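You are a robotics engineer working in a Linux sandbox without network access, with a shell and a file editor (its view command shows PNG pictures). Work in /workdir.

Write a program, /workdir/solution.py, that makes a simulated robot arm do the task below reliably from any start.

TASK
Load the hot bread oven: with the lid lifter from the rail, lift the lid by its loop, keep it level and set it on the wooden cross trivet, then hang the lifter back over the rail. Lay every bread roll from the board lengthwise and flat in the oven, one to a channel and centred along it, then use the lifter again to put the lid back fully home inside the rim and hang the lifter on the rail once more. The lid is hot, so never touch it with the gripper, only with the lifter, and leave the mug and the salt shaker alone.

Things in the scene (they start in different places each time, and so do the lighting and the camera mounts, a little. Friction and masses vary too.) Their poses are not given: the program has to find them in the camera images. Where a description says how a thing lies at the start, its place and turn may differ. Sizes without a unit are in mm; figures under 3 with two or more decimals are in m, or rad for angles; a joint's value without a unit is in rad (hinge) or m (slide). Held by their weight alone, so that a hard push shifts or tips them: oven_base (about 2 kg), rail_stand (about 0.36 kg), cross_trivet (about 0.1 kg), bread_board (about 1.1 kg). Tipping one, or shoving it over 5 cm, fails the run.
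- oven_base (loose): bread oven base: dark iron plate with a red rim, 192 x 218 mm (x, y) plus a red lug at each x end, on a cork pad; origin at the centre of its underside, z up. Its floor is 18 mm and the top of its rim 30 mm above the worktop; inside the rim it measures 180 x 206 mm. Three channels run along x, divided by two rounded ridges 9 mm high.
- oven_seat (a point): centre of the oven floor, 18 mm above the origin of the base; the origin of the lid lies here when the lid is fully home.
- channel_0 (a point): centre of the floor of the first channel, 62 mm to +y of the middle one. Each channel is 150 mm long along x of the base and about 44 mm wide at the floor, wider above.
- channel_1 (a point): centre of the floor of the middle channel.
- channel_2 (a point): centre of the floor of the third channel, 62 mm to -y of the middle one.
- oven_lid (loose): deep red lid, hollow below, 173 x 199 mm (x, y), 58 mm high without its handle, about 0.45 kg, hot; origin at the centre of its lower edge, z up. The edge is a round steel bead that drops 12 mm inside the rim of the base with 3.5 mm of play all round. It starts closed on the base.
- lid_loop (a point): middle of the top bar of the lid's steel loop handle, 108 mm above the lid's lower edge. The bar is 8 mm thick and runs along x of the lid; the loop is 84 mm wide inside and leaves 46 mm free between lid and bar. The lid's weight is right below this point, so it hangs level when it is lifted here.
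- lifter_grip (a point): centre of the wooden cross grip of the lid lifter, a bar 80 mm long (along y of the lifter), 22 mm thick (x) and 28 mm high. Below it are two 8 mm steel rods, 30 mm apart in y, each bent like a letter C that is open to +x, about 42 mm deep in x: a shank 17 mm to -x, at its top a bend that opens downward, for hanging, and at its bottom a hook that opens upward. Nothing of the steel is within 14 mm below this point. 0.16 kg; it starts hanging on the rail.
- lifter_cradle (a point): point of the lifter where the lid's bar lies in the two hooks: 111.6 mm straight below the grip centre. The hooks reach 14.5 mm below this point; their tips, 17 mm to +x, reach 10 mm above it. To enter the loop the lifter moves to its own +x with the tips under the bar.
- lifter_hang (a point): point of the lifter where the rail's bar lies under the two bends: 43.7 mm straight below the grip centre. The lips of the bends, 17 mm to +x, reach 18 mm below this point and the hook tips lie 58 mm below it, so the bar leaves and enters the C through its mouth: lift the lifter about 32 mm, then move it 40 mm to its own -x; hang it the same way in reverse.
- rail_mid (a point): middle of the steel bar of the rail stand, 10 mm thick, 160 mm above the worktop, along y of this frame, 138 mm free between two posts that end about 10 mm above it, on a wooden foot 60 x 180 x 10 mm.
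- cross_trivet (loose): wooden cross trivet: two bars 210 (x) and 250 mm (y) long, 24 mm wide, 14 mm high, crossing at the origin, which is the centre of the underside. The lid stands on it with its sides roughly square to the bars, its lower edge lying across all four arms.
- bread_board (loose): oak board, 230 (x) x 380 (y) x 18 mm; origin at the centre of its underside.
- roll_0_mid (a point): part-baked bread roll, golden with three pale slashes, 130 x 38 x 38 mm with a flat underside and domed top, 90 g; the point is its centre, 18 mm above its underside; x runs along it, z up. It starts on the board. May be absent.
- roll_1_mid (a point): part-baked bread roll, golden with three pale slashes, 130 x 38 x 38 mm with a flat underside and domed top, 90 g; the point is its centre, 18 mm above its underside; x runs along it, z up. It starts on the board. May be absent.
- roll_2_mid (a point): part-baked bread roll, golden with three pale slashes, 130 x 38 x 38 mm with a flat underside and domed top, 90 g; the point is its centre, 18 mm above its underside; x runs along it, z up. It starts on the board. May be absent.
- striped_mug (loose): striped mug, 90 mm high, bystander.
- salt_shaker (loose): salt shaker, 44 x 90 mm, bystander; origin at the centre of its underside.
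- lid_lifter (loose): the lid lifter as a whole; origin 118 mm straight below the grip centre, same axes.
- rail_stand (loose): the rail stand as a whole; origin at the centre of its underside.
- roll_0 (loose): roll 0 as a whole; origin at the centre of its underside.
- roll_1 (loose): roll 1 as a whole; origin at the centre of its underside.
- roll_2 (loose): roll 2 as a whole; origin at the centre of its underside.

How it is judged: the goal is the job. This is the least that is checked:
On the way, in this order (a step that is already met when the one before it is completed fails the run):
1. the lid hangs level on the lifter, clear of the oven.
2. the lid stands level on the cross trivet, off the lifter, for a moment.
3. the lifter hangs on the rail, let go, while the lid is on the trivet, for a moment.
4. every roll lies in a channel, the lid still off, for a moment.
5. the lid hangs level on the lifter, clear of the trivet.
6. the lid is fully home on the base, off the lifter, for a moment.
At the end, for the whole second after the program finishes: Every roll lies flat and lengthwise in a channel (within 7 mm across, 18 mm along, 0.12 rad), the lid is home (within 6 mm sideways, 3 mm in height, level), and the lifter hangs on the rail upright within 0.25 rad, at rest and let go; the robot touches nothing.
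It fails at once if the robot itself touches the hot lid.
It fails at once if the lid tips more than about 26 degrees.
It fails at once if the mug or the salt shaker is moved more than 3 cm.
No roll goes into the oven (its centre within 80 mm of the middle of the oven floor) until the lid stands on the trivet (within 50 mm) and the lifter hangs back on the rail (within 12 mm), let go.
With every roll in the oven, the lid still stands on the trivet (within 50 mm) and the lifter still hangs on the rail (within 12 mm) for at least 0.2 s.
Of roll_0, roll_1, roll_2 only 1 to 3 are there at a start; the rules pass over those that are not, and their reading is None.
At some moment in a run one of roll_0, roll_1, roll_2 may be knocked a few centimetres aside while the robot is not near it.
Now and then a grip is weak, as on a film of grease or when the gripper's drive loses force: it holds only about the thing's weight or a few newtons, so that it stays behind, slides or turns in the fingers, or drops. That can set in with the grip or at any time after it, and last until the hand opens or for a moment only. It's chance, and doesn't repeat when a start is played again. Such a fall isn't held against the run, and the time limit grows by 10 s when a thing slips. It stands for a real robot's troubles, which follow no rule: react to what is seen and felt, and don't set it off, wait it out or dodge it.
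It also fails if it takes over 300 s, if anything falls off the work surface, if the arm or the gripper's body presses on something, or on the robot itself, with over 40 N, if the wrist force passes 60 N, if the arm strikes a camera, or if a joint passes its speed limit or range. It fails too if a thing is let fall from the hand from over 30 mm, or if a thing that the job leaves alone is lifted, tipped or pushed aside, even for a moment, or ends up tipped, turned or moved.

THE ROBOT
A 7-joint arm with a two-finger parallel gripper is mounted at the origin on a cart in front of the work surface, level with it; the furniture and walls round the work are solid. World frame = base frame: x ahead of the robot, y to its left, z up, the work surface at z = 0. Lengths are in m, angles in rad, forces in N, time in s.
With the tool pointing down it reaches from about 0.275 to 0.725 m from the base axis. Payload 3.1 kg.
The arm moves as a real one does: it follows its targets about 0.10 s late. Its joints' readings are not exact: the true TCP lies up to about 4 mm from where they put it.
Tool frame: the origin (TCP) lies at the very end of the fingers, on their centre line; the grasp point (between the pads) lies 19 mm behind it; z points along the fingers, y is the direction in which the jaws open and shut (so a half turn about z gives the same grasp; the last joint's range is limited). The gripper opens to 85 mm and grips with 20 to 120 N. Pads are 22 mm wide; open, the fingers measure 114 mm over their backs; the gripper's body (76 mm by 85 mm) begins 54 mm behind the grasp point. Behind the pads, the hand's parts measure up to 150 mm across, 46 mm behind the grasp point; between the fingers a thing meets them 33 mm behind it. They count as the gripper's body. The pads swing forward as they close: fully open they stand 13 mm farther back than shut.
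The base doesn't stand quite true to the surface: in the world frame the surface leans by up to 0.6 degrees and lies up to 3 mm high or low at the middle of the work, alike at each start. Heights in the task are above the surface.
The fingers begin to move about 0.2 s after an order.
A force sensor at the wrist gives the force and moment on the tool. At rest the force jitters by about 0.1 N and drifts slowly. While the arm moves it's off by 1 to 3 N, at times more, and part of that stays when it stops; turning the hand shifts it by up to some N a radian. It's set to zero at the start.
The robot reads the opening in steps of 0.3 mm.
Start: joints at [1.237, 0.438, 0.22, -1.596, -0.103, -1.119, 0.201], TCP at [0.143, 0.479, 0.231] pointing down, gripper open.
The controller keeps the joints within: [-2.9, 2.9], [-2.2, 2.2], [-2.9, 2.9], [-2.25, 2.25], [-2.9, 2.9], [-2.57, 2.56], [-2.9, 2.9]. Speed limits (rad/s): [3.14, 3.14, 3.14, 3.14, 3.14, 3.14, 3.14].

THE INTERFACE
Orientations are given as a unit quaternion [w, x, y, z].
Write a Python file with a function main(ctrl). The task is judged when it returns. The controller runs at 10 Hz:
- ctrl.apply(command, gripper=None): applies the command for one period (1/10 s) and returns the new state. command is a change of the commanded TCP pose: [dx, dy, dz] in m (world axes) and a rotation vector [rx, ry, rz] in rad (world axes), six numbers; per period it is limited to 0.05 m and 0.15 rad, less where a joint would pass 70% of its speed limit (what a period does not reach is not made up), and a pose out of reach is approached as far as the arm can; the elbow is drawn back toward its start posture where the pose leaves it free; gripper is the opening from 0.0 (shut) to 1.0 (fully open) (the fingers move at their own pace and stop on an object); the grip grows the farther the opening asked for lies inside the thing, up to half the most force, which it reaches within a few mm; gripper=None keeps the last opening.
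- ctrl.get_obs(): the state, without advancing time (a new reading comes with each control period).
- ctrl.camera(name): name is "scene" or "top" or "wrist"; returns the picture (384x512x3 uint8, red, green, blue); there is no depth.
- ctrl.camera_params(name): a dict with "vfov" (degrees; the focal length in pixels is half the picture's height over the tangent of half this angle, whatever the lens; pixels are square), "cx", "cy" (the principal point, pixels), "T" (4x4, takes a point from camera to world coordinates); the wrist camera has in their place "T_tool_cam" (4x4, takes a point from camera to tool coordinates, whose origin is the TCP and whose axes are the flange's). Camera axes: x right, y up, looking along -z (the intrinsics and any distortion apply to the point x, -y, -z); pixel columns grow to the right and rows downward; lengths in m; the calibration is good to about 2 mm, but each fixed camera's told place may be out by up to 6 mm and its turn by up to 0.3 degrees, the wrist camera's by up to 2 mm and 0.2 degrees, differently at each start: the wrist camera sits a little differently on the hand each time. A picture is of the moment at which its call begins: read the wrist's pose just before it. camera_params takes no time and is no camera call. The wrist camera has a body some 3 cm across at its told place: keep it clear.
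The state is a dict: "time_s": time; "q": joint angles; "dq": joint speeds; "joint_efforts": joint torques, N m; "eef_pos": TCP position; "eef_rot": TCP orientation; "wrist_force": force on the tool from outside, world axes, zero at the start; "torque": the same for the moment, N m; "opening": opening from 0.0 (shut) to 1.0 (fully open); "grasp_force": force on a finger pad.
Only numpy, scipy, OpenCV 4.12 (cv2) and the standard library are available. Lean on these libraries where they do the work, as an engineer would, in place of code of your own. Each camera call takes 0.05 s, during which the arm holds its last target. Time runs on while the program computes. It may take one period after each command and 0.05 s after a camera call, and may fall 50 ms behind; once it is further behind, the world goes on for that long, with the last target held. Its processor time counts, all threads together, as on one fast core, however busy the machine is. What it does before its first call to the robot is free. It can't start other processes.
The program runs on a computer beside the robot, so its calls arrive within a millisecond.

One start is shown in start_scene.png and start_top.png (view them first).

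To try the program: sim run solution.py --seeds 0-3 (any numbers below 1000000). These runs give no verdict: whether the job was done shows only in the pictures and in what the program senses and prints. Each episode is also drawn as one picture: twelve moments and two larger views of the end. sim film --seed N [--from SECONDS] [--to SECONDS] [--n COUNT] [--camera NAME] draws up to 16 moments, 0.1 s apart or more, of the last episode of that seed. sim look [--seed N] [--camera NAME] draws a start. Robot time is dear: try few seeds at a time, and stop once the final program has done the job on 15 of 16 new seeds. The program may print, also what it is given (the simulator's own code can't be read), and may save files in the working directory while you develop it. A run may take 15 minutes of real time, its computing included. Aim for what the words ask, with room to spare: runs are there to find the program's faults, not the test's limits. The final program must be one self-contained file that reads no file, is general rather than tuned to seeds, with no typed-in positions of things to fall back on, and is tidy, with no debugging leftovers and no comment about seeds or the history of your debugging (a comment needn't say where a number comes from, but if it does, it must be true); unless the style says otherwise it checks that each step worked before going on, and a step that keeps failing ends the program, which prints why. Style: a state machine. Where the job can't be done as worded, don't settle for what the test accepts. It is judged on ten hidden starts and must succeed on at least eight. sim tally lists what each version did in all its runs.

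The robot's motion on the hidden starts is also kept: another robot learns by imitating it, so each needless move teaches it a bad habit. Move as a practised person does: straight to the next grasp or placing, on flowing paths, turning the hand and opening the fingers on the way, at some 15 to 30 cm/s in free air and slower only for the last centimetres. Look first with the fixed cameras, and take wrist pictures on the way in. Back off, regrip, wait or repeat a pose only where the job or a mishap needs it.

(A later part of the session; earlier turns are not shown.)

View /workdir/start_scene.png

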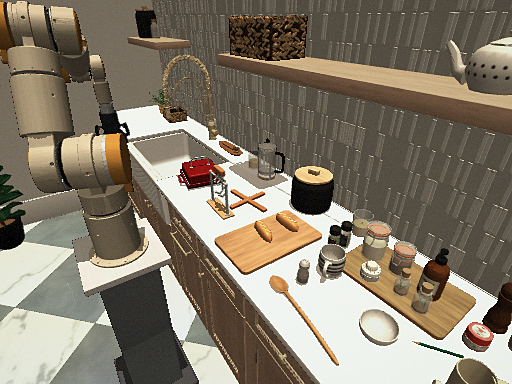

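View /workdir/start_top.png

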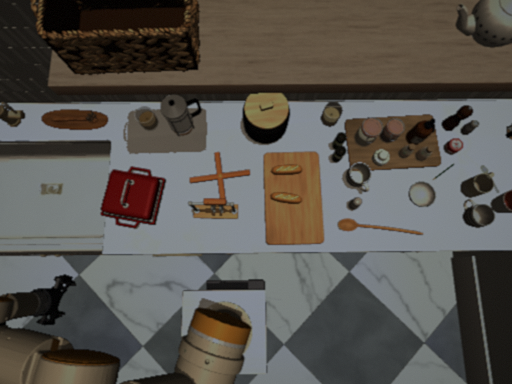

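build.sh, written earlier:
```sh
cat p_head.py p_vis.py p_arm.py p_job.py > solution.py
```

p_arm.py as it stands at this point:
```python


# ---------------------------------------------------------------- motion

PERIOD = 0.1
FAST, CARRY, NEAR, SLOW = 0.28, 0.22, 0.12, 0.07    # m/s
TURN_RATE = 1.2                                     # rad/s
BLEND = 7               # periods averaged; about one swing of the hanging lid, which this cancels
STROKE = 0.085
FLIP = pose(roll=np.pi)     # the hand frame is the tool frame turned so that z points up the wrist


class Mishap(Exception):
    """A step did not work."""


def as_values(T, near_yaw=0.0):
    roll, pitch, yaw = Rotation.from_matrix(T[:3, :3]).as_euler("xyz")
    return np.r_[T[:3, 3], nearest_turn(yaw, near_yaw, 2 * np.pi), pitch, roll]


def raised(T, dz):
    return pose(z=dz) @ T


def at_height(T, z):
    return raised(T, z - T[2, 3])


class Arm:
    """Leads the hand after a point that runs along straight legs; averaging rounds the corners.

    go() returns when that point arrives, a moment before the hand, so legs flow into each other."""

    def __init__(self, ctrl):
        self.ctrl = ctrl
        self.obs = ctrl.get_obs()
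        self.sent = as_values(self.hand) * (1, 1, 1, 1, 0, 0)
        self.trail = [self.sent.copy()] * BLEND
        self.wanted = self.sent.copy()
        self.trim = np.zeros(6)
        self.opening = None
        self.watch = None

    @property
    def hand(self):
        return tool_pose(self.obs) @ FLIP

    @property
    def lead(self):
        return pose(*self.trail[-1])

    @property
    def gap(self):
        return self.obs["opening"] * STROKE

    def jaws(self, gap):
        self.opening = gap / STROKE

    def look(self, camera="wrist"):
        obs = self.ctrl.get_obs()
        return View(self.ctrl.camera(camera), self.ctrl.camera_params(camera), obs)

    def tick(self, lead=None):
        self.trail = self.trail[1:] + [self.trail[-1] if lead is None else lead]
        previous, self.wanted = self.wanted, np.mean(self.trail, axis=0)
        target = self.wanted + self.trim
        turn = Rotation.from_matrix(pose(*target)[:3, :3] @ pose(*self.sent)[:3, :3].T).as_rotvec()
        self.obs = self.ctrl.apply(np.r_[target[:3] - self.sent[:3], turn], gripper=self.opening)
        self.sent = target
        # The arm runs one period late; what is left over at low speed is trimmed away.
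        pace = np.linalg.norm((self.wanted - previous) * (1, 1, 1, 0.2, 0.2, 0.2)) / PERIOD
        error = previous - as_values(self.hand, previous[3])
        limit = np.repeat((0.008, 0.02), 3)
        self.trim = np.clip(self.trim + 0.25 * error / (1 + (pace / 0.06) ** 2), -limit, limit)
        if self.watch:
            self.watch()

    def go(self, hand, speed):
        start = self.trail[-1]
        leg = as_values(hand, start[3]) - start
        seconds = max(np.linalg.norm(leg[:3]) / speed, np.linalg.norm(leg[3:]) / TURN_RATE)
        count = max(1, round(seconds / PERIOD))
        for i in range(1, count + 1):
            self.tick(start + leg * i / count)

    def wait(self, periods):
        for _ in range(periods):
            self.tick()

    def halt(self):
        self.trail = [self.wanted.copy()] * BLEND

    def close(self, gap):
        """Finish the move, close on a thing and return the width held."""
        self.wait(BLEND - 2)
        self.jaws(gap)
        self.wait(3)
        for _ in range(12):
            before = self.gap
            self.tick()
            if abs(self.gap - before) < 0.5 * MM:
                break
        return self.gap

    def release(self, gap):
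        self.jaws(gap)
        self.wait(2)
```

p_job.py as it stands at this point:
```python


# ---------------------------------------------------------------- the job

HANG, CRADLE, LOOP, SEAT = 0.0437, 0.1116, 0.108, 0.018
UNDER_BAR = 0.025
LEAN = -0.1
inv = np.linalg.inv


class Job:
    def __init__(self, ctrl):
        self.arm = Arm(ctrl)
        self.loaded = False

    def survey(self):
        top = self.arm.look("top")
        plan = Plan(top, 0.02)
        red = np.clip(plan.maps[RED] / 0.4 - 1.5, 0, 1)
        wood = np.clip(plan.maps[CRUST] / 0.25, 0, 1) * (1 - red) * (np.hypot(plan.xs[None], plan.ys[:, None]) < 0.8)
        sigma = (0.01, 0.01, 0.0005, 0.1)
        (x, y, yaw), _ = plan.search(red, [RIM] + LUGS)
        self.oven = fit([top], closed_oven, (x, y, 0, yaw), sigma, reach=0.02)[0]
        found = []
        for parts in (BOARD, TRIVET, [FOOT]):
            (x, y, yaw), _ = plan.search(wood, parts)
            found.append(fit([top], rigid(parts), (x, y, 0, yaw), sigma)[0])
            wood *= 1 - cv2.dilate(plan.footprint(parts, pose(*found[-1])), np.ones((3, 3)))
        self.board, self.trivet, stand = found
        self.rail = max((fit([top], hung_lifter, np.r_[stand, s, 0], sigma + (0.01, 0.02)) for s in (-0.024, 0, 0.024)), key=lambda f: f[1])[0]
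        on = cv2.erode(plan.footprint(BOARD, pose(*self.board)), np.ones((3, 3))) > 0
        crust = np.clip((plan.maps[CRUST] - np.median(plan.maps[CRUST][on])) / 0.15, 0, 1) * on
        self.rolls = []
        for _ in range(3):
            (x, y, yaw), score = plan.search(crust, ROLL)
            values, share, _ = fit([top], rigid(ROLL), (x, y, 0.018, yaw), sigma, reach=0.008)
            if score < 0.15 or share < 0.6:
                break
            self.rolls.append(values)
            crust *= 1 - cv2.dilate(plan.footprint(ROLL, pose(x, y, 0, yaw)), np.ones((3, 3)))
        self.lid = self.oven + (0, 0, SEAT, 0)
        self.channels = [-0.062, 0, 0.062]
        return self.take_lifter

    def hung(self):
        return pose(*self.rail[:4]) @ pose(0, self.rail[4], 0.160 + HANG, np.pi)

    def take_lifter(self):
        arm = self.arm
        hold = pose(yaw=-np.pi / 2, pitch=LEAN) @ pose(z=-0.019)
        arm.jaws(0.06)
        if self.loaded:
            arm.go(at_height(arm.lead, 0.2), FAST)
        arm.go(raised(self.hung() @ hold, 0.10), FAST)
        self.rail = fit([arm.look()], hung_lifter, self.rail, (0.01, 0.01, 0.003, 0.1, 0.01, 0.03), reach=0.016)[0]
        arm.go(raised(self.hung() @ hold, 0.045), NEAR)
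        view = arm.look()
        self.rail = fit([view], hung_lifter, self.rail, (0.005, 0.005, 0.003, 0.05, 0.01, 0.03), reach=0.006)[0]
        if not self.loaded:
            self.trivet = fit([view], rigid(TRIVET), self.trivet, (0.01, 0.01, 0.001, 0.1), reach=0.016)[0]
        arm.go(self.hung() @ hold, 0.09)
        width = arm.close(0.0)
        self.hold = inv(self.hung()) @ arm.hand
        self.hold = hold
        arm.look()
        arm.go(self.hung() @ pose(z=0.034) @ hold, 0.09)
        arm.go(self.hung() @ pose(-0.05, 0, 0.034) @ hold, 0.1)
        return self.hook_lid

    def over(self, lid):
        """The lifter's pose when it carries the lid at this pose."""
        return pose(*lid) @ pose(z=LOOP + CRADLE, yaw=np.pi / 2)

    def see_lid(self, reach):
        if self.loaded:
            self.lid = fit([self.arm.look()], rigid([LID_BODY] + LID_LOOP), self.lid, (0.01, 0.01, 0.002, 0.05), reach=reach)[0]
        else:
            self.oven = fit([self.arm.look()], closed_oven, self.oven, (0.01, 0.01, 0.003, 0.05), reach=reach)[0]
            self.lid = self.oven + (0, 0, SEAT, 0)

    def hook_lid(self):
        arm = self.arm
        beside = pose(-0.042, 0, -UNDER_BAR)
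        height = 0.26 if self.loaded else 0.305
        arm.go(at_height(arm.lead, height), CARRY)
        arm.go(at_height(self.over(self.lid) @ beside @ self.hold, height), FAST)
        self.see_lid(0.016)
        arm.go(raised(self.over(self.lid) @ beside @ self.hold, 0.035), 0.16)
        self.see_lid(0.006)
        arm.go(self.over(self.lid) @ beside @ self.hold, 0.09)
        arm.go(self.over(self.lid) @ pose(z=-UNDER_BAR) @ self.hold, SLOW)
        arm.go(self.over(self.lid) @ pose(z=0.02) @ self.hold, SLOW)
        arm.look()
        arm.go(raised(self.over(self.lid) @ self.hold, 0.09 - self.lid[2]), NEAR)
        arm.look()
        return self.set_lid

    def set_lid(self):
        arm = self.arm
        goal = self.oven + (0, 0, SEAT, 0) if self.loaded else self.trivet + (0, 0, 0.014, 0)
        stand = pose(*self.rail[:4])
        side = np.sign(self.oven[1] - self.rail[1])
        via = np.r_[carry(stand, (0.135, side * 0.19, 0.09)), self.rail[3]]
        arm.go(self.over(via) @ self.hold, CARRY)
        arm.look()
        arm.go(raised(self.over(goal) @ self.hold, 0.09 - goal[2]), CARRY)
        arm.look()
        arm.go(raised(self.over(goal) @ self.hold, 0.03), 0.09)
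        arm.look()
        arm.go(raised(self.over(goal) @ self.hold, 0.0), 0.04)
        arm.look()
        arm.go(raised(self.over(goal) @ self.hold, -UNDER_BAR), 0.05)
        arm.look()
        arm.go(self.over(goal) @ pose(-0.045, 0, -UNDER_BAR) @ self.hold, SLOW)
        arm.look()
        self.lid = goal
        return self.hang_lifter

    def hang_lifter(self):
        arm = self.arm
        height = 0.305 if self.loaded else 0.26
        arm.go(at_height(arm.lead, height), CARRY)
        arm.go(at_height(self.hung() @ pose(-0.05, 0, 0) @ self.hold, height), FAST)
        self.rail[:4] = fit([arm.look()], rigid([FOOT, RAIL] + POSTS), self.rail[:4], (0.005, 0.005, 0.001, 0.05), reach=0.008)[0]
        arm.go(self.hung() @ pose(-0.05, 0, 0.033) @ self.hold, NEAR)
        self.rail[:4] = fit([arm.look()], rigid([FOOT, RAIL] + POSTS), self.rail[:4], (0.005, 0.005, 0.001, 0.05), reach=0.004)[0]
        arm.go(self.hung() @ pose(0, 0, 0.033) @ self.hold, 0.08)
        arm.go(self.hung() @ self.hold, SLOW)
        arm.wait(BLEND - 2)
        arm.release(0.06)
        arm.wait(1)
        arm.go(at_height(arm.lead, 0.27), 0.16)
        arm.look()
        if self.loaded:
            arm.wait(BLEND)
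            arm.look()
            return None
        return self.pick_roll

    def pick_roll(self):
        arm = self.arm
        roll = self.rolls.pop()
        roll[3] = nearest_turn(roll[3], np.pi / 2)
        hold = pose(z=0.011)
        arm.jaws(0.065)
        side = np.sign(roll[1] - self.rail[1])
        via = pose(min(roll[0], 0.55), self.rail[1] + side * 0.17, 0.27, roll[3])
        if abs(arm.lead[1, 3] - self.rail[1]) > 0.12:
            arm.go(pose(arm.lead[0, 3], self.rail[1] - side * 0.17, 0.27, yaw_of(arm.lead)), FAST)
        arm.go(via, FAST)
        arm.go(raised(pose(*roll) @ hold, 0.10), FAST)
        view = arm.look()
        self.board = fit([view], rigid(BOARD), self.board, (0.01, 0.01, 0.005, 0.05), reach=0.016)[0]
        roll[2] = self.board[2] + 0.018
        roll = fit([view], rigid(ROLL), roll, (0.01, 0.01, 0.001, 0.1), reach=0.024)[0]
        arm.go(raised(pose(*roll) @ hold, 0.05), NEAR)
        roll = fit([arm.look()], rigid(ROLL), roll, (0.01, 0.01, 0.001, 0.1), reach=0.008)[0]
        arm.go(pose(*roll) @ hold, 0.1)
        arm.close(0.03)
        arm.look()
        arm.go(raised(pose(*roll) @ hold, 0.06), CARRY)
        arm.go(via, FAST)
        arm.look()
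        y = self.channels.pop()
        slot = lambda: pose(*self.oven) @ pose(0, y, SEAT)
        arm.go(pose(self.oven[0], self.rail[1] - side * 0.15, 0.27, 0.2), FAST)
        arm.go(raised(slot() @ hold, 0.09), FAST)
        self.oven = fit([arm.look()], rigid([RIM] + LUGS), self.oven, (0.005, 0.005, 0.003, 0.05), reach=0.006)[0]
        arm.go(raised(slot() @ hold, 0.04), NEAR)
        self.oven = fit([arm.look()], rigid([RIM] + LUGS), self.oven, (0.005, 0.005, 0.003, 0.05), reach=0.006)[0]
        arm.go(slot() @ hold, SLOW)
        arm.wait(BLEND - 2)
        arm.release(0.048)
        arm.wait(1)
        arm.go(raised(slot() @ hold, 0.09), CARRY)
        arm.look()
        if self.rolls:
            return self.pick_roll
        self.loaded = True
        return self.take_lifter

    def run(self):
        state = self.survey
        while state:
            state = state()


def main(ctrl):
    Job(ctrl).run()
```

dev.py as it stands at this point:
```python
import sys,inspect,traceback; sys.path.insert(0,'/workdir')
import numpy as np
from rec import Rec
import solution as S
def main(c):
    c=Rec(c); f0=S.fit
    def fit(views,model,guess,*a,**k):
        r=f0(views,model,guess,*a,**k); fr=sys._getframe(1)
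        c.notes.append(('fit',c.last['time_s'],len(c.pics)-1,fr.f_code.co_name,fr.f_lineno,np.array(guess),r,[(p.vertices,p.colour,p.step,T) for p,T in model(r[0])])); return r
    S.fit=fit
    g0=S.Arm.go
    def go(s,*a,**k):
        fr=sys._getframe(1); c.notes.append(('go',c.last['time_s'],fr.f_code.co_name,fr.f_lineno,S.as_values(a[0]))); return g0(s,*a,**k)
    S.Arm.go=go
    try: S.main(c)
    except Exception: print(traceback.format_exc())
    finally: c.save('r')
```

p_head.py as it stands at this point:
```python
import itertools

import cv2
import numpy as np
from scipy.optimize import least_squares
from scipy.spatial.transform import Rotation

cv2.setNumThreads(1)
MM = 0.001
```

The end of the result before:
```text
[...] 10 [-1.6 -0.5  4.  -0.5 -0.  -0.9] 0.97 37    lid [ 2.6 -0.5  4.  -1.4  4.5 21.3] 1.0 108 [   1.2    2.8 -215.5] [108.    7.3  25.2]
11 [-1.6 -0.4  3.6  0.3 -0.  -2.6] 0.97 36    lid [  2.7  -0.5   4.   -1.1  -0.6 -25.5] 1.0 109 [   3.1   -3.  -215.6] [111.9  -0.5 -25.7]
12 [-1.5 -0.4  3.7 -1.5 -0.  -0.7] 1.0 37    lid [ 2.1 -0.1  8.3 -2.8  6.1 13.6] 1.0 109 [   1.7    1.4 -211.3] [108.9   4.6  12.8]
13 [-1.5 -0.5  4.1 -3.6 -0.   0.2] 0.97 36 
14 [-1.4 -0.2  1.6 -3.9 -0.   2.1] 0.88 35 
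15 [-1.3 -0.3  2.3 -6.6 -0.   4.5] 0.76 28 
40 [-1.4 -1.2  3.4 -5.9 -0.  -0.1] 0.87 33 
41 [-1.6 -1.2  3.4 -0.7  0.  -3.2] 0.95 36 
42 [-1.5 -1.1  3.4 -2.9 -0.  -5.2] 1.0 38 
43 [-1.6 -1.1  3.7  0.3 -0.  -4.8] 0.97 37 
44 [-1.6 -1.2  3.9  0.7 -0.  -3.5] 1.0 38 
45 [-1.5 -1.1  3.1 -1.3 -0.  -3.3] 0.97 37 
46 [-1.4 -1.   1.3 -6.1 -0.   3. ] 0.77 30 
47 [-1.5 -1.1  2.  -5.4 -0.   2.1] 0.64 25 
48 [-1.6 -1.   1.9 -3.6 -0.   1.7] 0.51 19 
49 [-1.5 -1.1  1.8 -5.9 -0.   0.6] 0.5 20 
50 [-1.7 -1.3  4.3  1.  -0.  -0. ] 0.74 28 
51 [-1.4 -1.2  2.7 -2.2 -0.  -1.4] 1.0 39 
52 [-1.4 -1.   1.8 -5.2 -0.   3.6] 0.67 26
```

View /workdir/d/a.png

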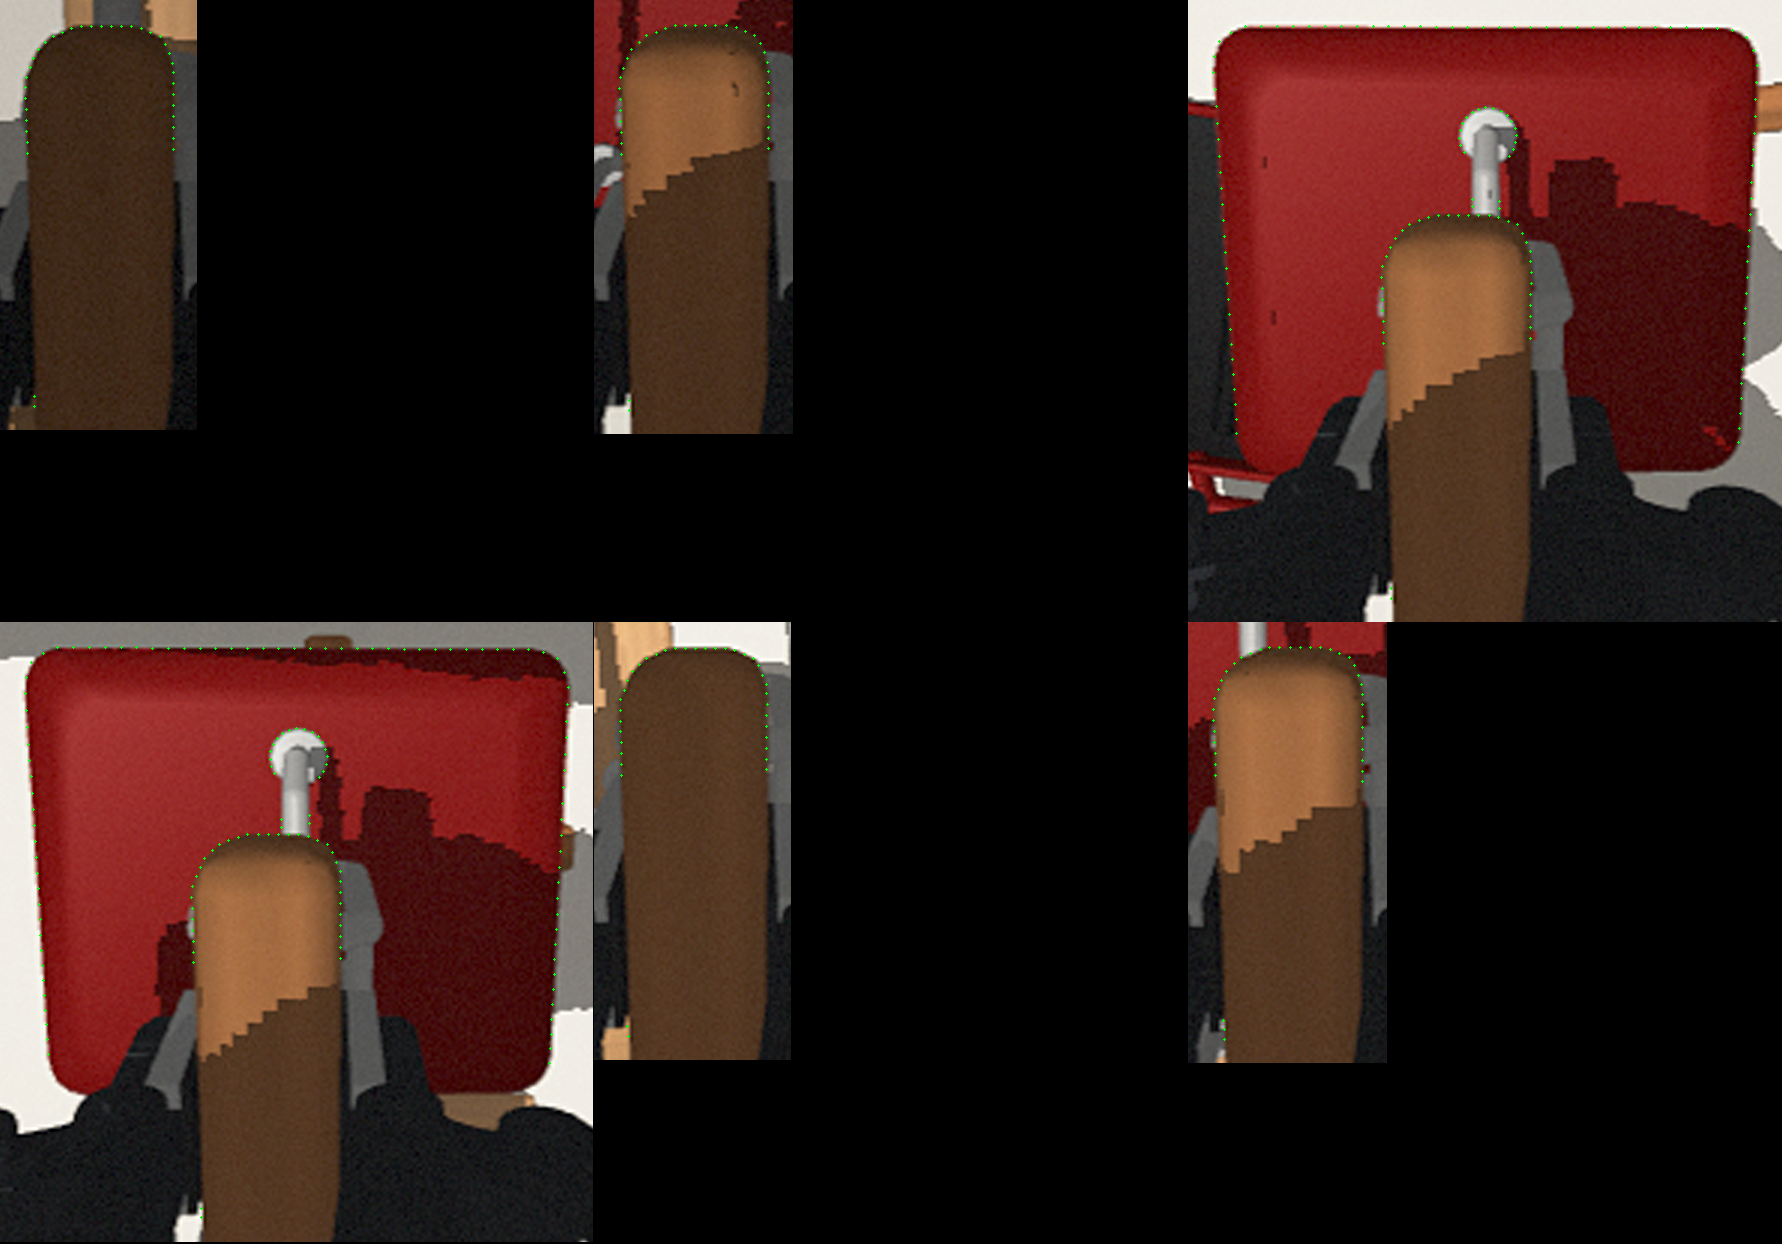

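```bash
cd /workdir; python3 - <<'E'
s=open('p_arm.py').read()
s=s.replace('''    """A step did not work."""
''','''    """A step did not work; `resume` is the state that deals with it, None if there is none."""

    def __init__(self, reason, resume=None):
        super().__init__(reason)
        self.resume = resume
''')
s=s.replace('''        self.watch = None

''','''        self.held = None        # width of the thing in the hand

''',1)
s=s.replace('''        self.trim = np.clip(self.trim + 0.25 * error / (1 + (pace / 0.06) ** 2), -limit, limit)
        if self.watch:
            self.watch()
''','''        force = np.linalg.norm(self.obs["wrist_force"])
        if force < 9:
            self.trim = np.clip(self.trim + 0.25 * error / (1 + (pace / 0.06) ** 2), -limit, limit)
        if self.held and self.gap < self.held - 4 * MM:
            self.held = None
            self.halt()
            raise Mishap("the grip was lost")
''')
a=s.index('    def go(');
s=s[:a]+'''    def leads(self, hand, speed):
        start = self.trail[-1]
        leg = as_values(hand, start[3]) - start
        seconds = max(np.linalg.norm(leg[:3]) / speed, np.linalg.norm(leg[3:]) / TURN_RATE)
        count = max(1, round(seconds / PERIOD))
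        return [start + leg * i / count for i in range(1, count + 1)]

    def go(self, hand, speed):
        for lead in self.leads(hand, speed):
            self.tick(lead)

    def wait(self, periods):
        for _ in range(periods):
            self.tick()

    def halt(self):
        self.trail = [self.wanted.copy()] * BLEND

    def lower(self, hand, speed):
        """Go down to a pose, stopping early if the load meets its support."""
        pushes = [self.obs["wrist_force"][2]]
        for lead in self.leads(hand, speed) + [None] * (BLEND - 2):
            self.tick(lead)
            if self.obs["wrist_force"][2] > np.median(pushes) + 3:
                self.wanted[2] = self.hand[2, 3]
                self.halt()
                return
            pushes.append(self.obs["wrist_force"][2])

    def close(self, gap):
        """Finish the move, close on a thing and return the width held."""
        self.wait(BLEND - 2)
        self.jaws(gap)
        self.wait(3)
        for _ in range(12):
            before = self.gap
            self.tick()
            if abs(self.gap - before) < 0.5 * MM:
                break
        return self.gap

    def release(self, gap):
        self.held = None
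        self.jaws(gap)
        self.wait(2)
'''
open('p_arm.py','w').write(s)
E
cat > p_job.py <<'E'


# ---------------------------------------------------------------- the job

RAIL_HEIGHT, HANG, CRADLE, LOOP = 0.160, 0.0437, 0.1116, 0.108
SEAT, BOARD_TOP, TRIVET_TOP, CHANNEL_PITCH = 0.018, 0.018, 0.014, 0.062
UNDER_BAR = 0.025       # this far below the carrying height the hooks pass between lid and bar
LID_TRAVEL = 0.09       # height of the lid's edge while it is carried
OVER_STAND = 0.27       # height at which the fingertips cross the stand and the hung lifter
SHELF_SAFE = 0.53       # at that height the wrist clears the wall shelf up to this x
# The hand leans back on the lifter, which keeps the wrist clear of the shelf over the trivet.
LIFTER_GRASP = pose(yaw=-np.pi / 2, pitch=-0.1) @ pose(z=-0.019)
ROLL_GRASP = pose(z=0.011)
ATTEMPTS = 4
inv = np.linalg.inv


class Job:
    def __init__(self, ctrl):
        self.arm = Arm(ctrl)
        self.loaded = False

    def run(self):
        state, mishaps = self.survey, Counter()
        while state:
            try:
                state = state()
            except Mishap as mishap:
                mishaps[state.__name__] += 1
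                print(f"{self.arm.obs['time_s']:.1f} s, {state.__name__}: {mishap}")
                if mishap.resume is None or mishaps[state.__name__] >= ATTEMPTS:
                    print(f"Stopped: {state.__name__} cannot be completed ({mishap}).")
                    return
                state = mishap.resume
        print("Done: the oven is loaded and closed, and the lifter is on the rail.")

    def survey(self):
        top = self.arm.look("top")
        plan = Plan(top, 0.02)
        red = np.clip(plan.maps[RED] / 0.4 - 1.5, 0, 1)
        wood = np.clip(plan.maps[CRUST] / 0.25, 0, 1) * (1 - red) * (np.hypot(plan.xs[None], plan.ys[:, None]) < 0.8)
        sigma = (0.01, 0.01, 0.0005, 0.1)
        (x, y, yaw), _ = plan.search(red, [RIM] + LUGS)
        self.oven = fit([top], closed_oven, (x, y, 0, yaw), sigma, reach=0.02)[0]
        found = []
        for parts in (BOARD, TRIVET, [FOOT]):
            (x, y, yaw), _ = plan.search(wood, parts)
            found.append(fit([top], rigid(parts), (x, y, 0, yaw), sigma)[0])
            wood *= 1 - cv2.dilate(plan.footprint(parts, pose(*found[-1])), np.ones((3, 3)))
        self.board, self.trivet, stand = found
        self.rail = max((fit([top], hung_lifter, np.r_[stand, s, 0], sigma + (0.01, 0.02)) for s in (-0.024, 0, 0.024)), key=lambda f: f[1])[0]
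        on = cv2.erode(plan.footprint(BOARD, pose(*self.board)), np.ones((3, 3))) > 0
        crust = np.clip((plan.maps[CRUST] - np.median(plan.maps[CRUST][on])) / 0.15, 0, 1) * on
        self.rolls = []
        for _ in range(3):
            (x, y, yaw), score = plan.search(crust, ROLL)
            values, share, _ = fit([top], rigid(ROLL), (x, y, 0.018, yaw), sigma, reach=0.008)
            if score < 0.15 or share < 0.6:
                break
            self.rolls.append(values)
            crust *= 1 - cv2.dilate(plan.footprint(ROLL, pose(x, y, 0, yaw)), np.ones((3, 3)))
        self.lid = self.oven + (0, 0, SEAT, 0)
        self.oven_side = np.sign(self.oven[1] - self.rail[1])
        self.channels = [[0], [1, 0], [1, 0, -1]][len(self.rolls) - 1]
        self.rail_known = False
        return self.take_lifter

    # ---- routes

    def travel(self, hand, speed=FAST):
        """Go to a pose, in an arc over the stand if that lies on the way."""
        arm = self.arm
        start = arm.trail[-1]
        leg = as_values(hand, start[3]) - start
        edges = (self.rail[1] + np.array([-0.13, 0.13]) - start[1]) / (leg[1] or MM)
        if edges.max() > 0 and edges.min() < 1:
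            for share in np.clip(np.sort(edges), 0, 1):
                via = start + share * leg
                if via[2] < OVER_STAND - 0.015:
                    via[0], via[2] = min(via[0], SHELF_SAFE), OVER_STAND
                    arm.go(pose(*via), speed)
        arm.go(hand, speed)

    # ---- the lifter

    def hung(self, along=0.0):
        """The lifter's pose on the rail; its mouth faces the robot."""
        return pose(*self.rail[:4]) @ pose(0, along, RAIL_HEIGHT + HANG, np.pi)

    def lifter_now(self):
        return self.arm.hand @ inv(self.hold)

    def see_hung_lifter(self, view, reach):
        sigma = (0.01, 0.01, 0.0001 if self.rail_known else 0.003, 0.1, 0.01, 0.05)
        values, share, _ = fit([view], hung_lifter, self.rail, sigma, reach=reach)
        if share > 0.55:
            self.rail = values
        return share > 0.55

    def see_held_lifter(self, view):
        """The lifter's offset from where it is believed to be in the hand, None if it is not seen."""
        lifter = self.lifter_now()
        offset, share, _ = fit([view], lambda v: [(GRIP, lifter @ pose(*v))], np.zeros(3), (0.002, 0.004, 0.01))
        return offset if share > 0.5 else None

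    def check_hold(self, view):
        offset = self.see_held_lifter(view)
        if offset is None or np.linalg.norm(offset) > 0.004:
            print("slip", self.arm.obs["time_s"], offset)

    def take_lifter(self):
        arm = self.arm
        grasp = lambda: self.hung(self.rail[4]) @ LIFTER_GRASP
        arm.jaws(0.06)
        self.travel(raised(grasp(), 0.10))
        self.see_hung_lifter(arm.look(), 0.016)
        arm.go(raised(grasp(), 0.045), NEAR)
        view = arm.look()
        if not self.see_hung_lifter(view, 0.008):
            raise Mishap("the lifter is not seen on the rail", self.take_lifter)
        if not self.loaded:
            self.trivet = fit([view], rigid(TRIVET), self.trivet, (0.01, 0.01, 0.0005, 0.1), reach=0.016)[0]
        arm.go(grasp(), 0.09)
        width = arm.close(0.0)
        self.hold = LIFTER_GRASP
        offset = self.see_held_lifter(arm.look())
        if offset is None or abs(width - 0.021) > 0.004:
            arm.release(0.06)
            raise Mishap("the fingers did not close on the lifter's grip", self.take_lifter)
        arm.held = width
        self.hold = pose(*-offset) @ LIFTER_GRASP
        self.rail[2] = self.lifter_now()[2, 3] - RAIL_HEIGHT - HANG
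        self.rail_known = True
        arm.go(raised(arm.lead, 0.036), 0.08)
        self.check_hold(arm.look())
        arm.go(arm.lead @ inv(self.hold) @ pose(x=-0.05) @ self.hold, 0.1)
        return self.hook_lid

    def hang_lifter(self):
        arm = self.arm
        at = lambda x, z: self.hung() @ pose(x, 0, z) @ self.hold
        height = 0.305 if self.loaded else 0.26
        arm.go(at_height(arm.lead, height), CARRY)
        arm.go(at_height(at(-0.05, 0), height), FAST)
        arm.go(at(-0.05, 0.034), NEAR)
        view = arm.look()
        self.check_hold(view)
        self.rail[:4] = fit([view], rigid([FOOT]), self.rail[:4], (0.005, 0.005, 0.0001, 0.05),
                            [(GRIP, self.lifter_now())], reach=0.008)[0]
        arm.go(at(-0.035, 0.034), SLOW)
        arm.go(at(0, 0.034), 0.09)
        arm.go(at(0, 0.012), SLOW)
        arm.lower(at(0, 0.001), 0.04)
        arm.release(0.06)
        arm.go(at_height(arm.lead, OVER_STAND), 0.16)
        self.rail[4:] = 0
        if self.loaded:
            arm.wait(BLEND)
        if not self.see_hung_lifter(arm.look(), 0.004) or abs(self.rail[5]) > 0.2:
            raise Mishap("the lifter does not hang on the rail")
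        return None if self.loaded else self.pick_roll

    # ---- the lid

    def bearing(self, lid, x=0.0, z=0.0):
        """The hand's pose when the lid at this pose lies in the hooks, with the lifter shifted by x and z."""
        return pose(*lid[:4]) @ pose(z=LOOP + CRADLE, yaw=np.pi / 2) @ pose(x, 0, z) @ self.hold

    def see_lid(self, view, reach):
        held = [(GRIP, self.lifter_now())]
        if self.loaded:
            self.lid, share, _ = fit([view], rigid(LID), self.lid, (0.01, 0.01, 0.003, 0.05), held, reach)
        else:
            self.oven, share, _ = fit([view], closed_oven, self.oven, (0.01, 0.01, 0.003, 0.05), held, reach)
            self.lid = self.oven + (0, 0, SEAT, 0)
            self.seat = self.lid[2]
        return share > 0.6

    def hook_lid(self):
        arm = self.arm
        height = 0.26 if self.loaded else 0.305
        arm.go(at_height(arm.lead, height), CARRY)
        arm.go(at_height(self.bearing(self.lid, -0.042), height), FAST)
        self.see_lid(arm.look(), 0.016)
        arm.go(self.bearing(self.lid, -0.042, 0.005), 0.14)
        view = arm.look()
        self.check_hold(view)
        if not self.see_lid(view, 0.008):
            raise Mishap("the lid is not seen", self.hook_lid)
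        arm.go(self.bearing(self.lid, -0.042, -UNDER_BAR), 0.09)
        arm.go(self.bearing(self.lid, 0, -UNDER_BAR), SLOW)
        arm.go(self.bearing(self.lid, 0, 0.035), SLOW)
        self.check_hold(arm.look())
        arm.go(self.bearing(self.lid, 0, LID_TRAVEL - self.lid[2]), 0.1)
        view = arm.look()
        self.check_hold(view)
        bar = self.lifter_now() @ pose(z=-CRADLE, yaw=-np.pi / 2)
        offset, share, _ = fit([view], lambda v: [(part, bar @ pose(*v) @ pose(z=-LOOP)) for part in LID], np.zeros(6),
                               (0.005, 0.003, 0.004, 0.03, 0.02, 0.05), [(GRIP, self.lifter_now())])
        if share < 0.6 or np.abs(offset[1:3]).max() > 0.007 or np.abs(offset[4:]).max() > 0.15:
            raise Mishap("the lid does not hang level in the hooks")
        self.sling = pose(*offset[:4])
        return self.set_lid

    def set_lid(self):
        arm = self.arm
        goal = np.r_[self.oven[:2], self.seat, self.oven[3]] if self.loaded else self.trivet + (0, 0, TRIVET_TOP, 0)
        slung = lambda lid: as_values(pose(*lid) @ inv(self.sling))
        aim = slung(goal)
        via = np.r_[carry(pose(*self.rail[:4]), (0.135, self.oven_side * 0.19, LID_TRAVEL)), self.rail[3]]
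        via[3] = (self.lid[3] + goal[3]) / 2
        arm.go(self.bearing(via), CARRY)
        arm.go(self.bearing(aim, 0, LID_TRAVEL - aim[2]), CARRY)
        arm.go(self.bearing(aim, 0, 0.03), 0.09)
        arm.go(self.bearing(aim, 0, -UNDER_BAR), 0.045)
        view = arm.look()
        base = [(part, pose(*self.oven)) for part in [RIM] + LUGS] if self.loaded else []
        lid, share, _ = fit([view], lambda v: base + rigid(LID)(v), np.r_[goal, 0, 0], (0.005, 0.005, 0.006, 0.03, 0.04, 0.04),
                            [(GRIP, self.lifter_now())])
        self.check_hold(view)
        arm.go(self.bearing(aim, -0.045, -UNDER_BAR), SLOW)
        self.lid = lid[:4]
        return self.hang_lifter

    # ---- the rolls

    def channel(self, index):
        return pose(*self.oven) @ pose(0, self.oven_side * index * CHANNEL_PITCH, SEAT)

    def pick_roll(self):
        arm = self.arm
        self.rolls.sort(key=lambda r: -np.linalg.norm(r[:2] - arm.lead[:2, 3]))
        roll = self.rolls[-1]
        roll[3] = nearest_turn(roll[3], np.pi / 2)
        grasp = lambda z: raised(pose(*roll) @ ROLL_GRASP, z)
        self.travel(grasp(0.07))
        arm.jaws(0.065)
        view = arm.look()
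        self.board = fit([view], rigid(BOARD), self.board, (0.01, 0.01, 0.005, 0.05), reach=0.016)[0]
        roll[2] = self.board[2] + BOARD_TOP
        roll, share, _ = fit([view], rigid(ROLL), roll, (0.01, 0.01, 0.0005, 0.1), reach=0.024)
        if share < 0.7:
            print("knock", arm.obs["time_s"], share)
            plan = Plan(view, roll[2] + 0.015, roll[:2], (0.14, 0.14))
            on = cv2.erode(plan.footprint(BOARD, pose(*self.board)), np.ones((3, 3))) > 0
            crust = np.clip((plan.maps[CRUST] - np.median(plan.maps[CRUST][on])) / 0.15, 0, 1) * on
            (x, y, yaw), _ = plan.search(crust, ROLL)
            roll, share, _ = fit([view], rigid(ROLL), (x, y, roll[2], nearest_turn(yaw, np.pi / 2)), (0.01, 0.01, 0.0005, 0.1), reach=0.008)
        arm.go(grasp(0.04), 0.1)
        roll, share, _ = fit([arm.look()], rigid(ROLL), roll, (0.01, 0.01, 0.0005, 0.1), reach=0.008)
        self.rolls[-1] = roll
        if share < 0.7:
            raise Mishap("the roll is not seen", self.pick_roll)
        arm.go(grasp(0), 0.1)
        width = arm.close(0.031)
        if abs(width - 0.037) > 0.004:
            arm.release(0.065)
            raise Mishap("the fingers did not close on the roll", self.pick_roll)
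        arm.held = width
        self.hold = pose(z=arm.hand[2, 3] - roll[2])
        arm.go(grasp(0.06), CARRY)
        return self.place_roll

    def place_roll(self):
        arm = self.arm
        at = lambda z: raised(self.channel(self.channels[0]) @ self.hold, z)
        self.travel(at(0.08))
        arm.go(at(0.05), NEAR)
        view = arm.look()
        held = arm.hand @ inv(self.hold)
        offset, share, _ = fit([view], lambda v: rigid(ROLL)(as_values(held @ pose(*v))), np.zeros(5), (0.005, 0.003, 0.004, 0.02, 0.05))
        self.hold = pose(-offset[0], -offset[1]) @ self.hold
        self.oven = fit([view], rigid([RIM] + LUGS), self.oven, (0.005, 0.005, 0.003, 0.05), [(ROLL[0], held)], reach=0.006)[0]
        arm.go(at(0.012), 0.1)
        arm.lower(at(0.0005), 0.04)
        arm.release(0.048)
        arm.go(at(0.09), CARRY)
        slot = self.channel(self.channels[0])
        offset, share, _ = fit([arm.look()], lambda v: rigid(ROLL)(as_values(slot @ pose(*v))), np.zeros(4), (0.01, 0.005, 0.003, 0.1))
        self.rolls.pop()
        self.channels.pop(0)
        self.loaded = not self.rolls
        return self.take_lifter if self.loaded else self.pick_roll


def main(ctrl):
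    Job(ctrl).run()
E
sed -i 's/^import itertools$/import itertools\nfrom collections import Counter/' p_head.py
python3 - <<'E'
s=open('/workdir/p_job.py').read()
s=s.replace('''        self.travel(grasp(0.07))
        arm.jaws(0.065)
''','''        self.travel(grasp(0.07), gap=0.065)
''').replace('''        arm.jaws(0.06)
        self.travel(raised(grasp(), 0.10))''','''        self.travel(raised(grasp(), 0.10), gap=0.06)''').replace("def travel(self, hand, speed=FAST):","def travel(self, hand, gap=None, speed=FAST):").replace('''        arm.go(hand, speed)

''','''        if gap:
            arm.jaws(gap)
        arm.go(hand, speed)

''')
open('/workdir/p_job.py','w').write(s)
s=open('/workdir/dev.py').read()
s=s.replace("    try: S.main(c)","    try:\n        S.main(c)\n        for i in range(6): c.camera('wrist'); c.apply(np.zeros(6))\n        c.camera('top')")
open('/workdir/dev.py','w').write(s)
E
sh build.sh; sim run dev.py --seeds 0-3
```

```text
seed 0: ran (69.1 s, 0.7 s of it while the program computed)
  peaks (forces smoothed over 0.04 s; joint_speed as a share of its limit): {'wrist_N': 10.66, 'joint_speed': 0.58}
  printed:
    Done: the oven is loaded and closed, and the lifter is on the rail.
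    saved r_06963
seed 1: ran (48.27 s, 0.87 s of it while the program computed)
  peaks (forces smoothed over 0.04 s; joint_speed as a share of its limit): {'wrist_N': 8.81, 'joint_speed': 0.6}
  printed:
    slip 42.8167 None
    Done: the oven is loaded and closed, and the lifter is on the rail.
    saved r_04451
seed 2: ran (58.24 s, 0.84 s of it while the program computed)
  peaks (forces smoothed over 0.04 s; joint_speed as a share of its limit): {'wrist_N': 12.21, 'joint_speed': 0.54}
  printed:
    Done: the oven is loaded and closed, and the lifter is on the rail.
    saved r_68926
seed 3: ran (47.52 s, 0.72 s of it while the program computed)
  peaks (forces smoothed over 0.04 s; joint_speed as a share of its limit): {'wrist_N': 10.55, 'joint_speed': 0.37}
  printed:
    Done: the oven is loaded and closed, and the lifter is on the rail.
    saved r_21117
seed 0 drawn, picture: /workdir/pics/film_48_0.png
seed 1 drawn, picture: /workdir/pics/film_48_1.png
seed 2 drawn, picture: /workdir/pics/film_48_2.png
seed 3 drawn, picture: /workdir/pics/film_48_3.png
4 run
```

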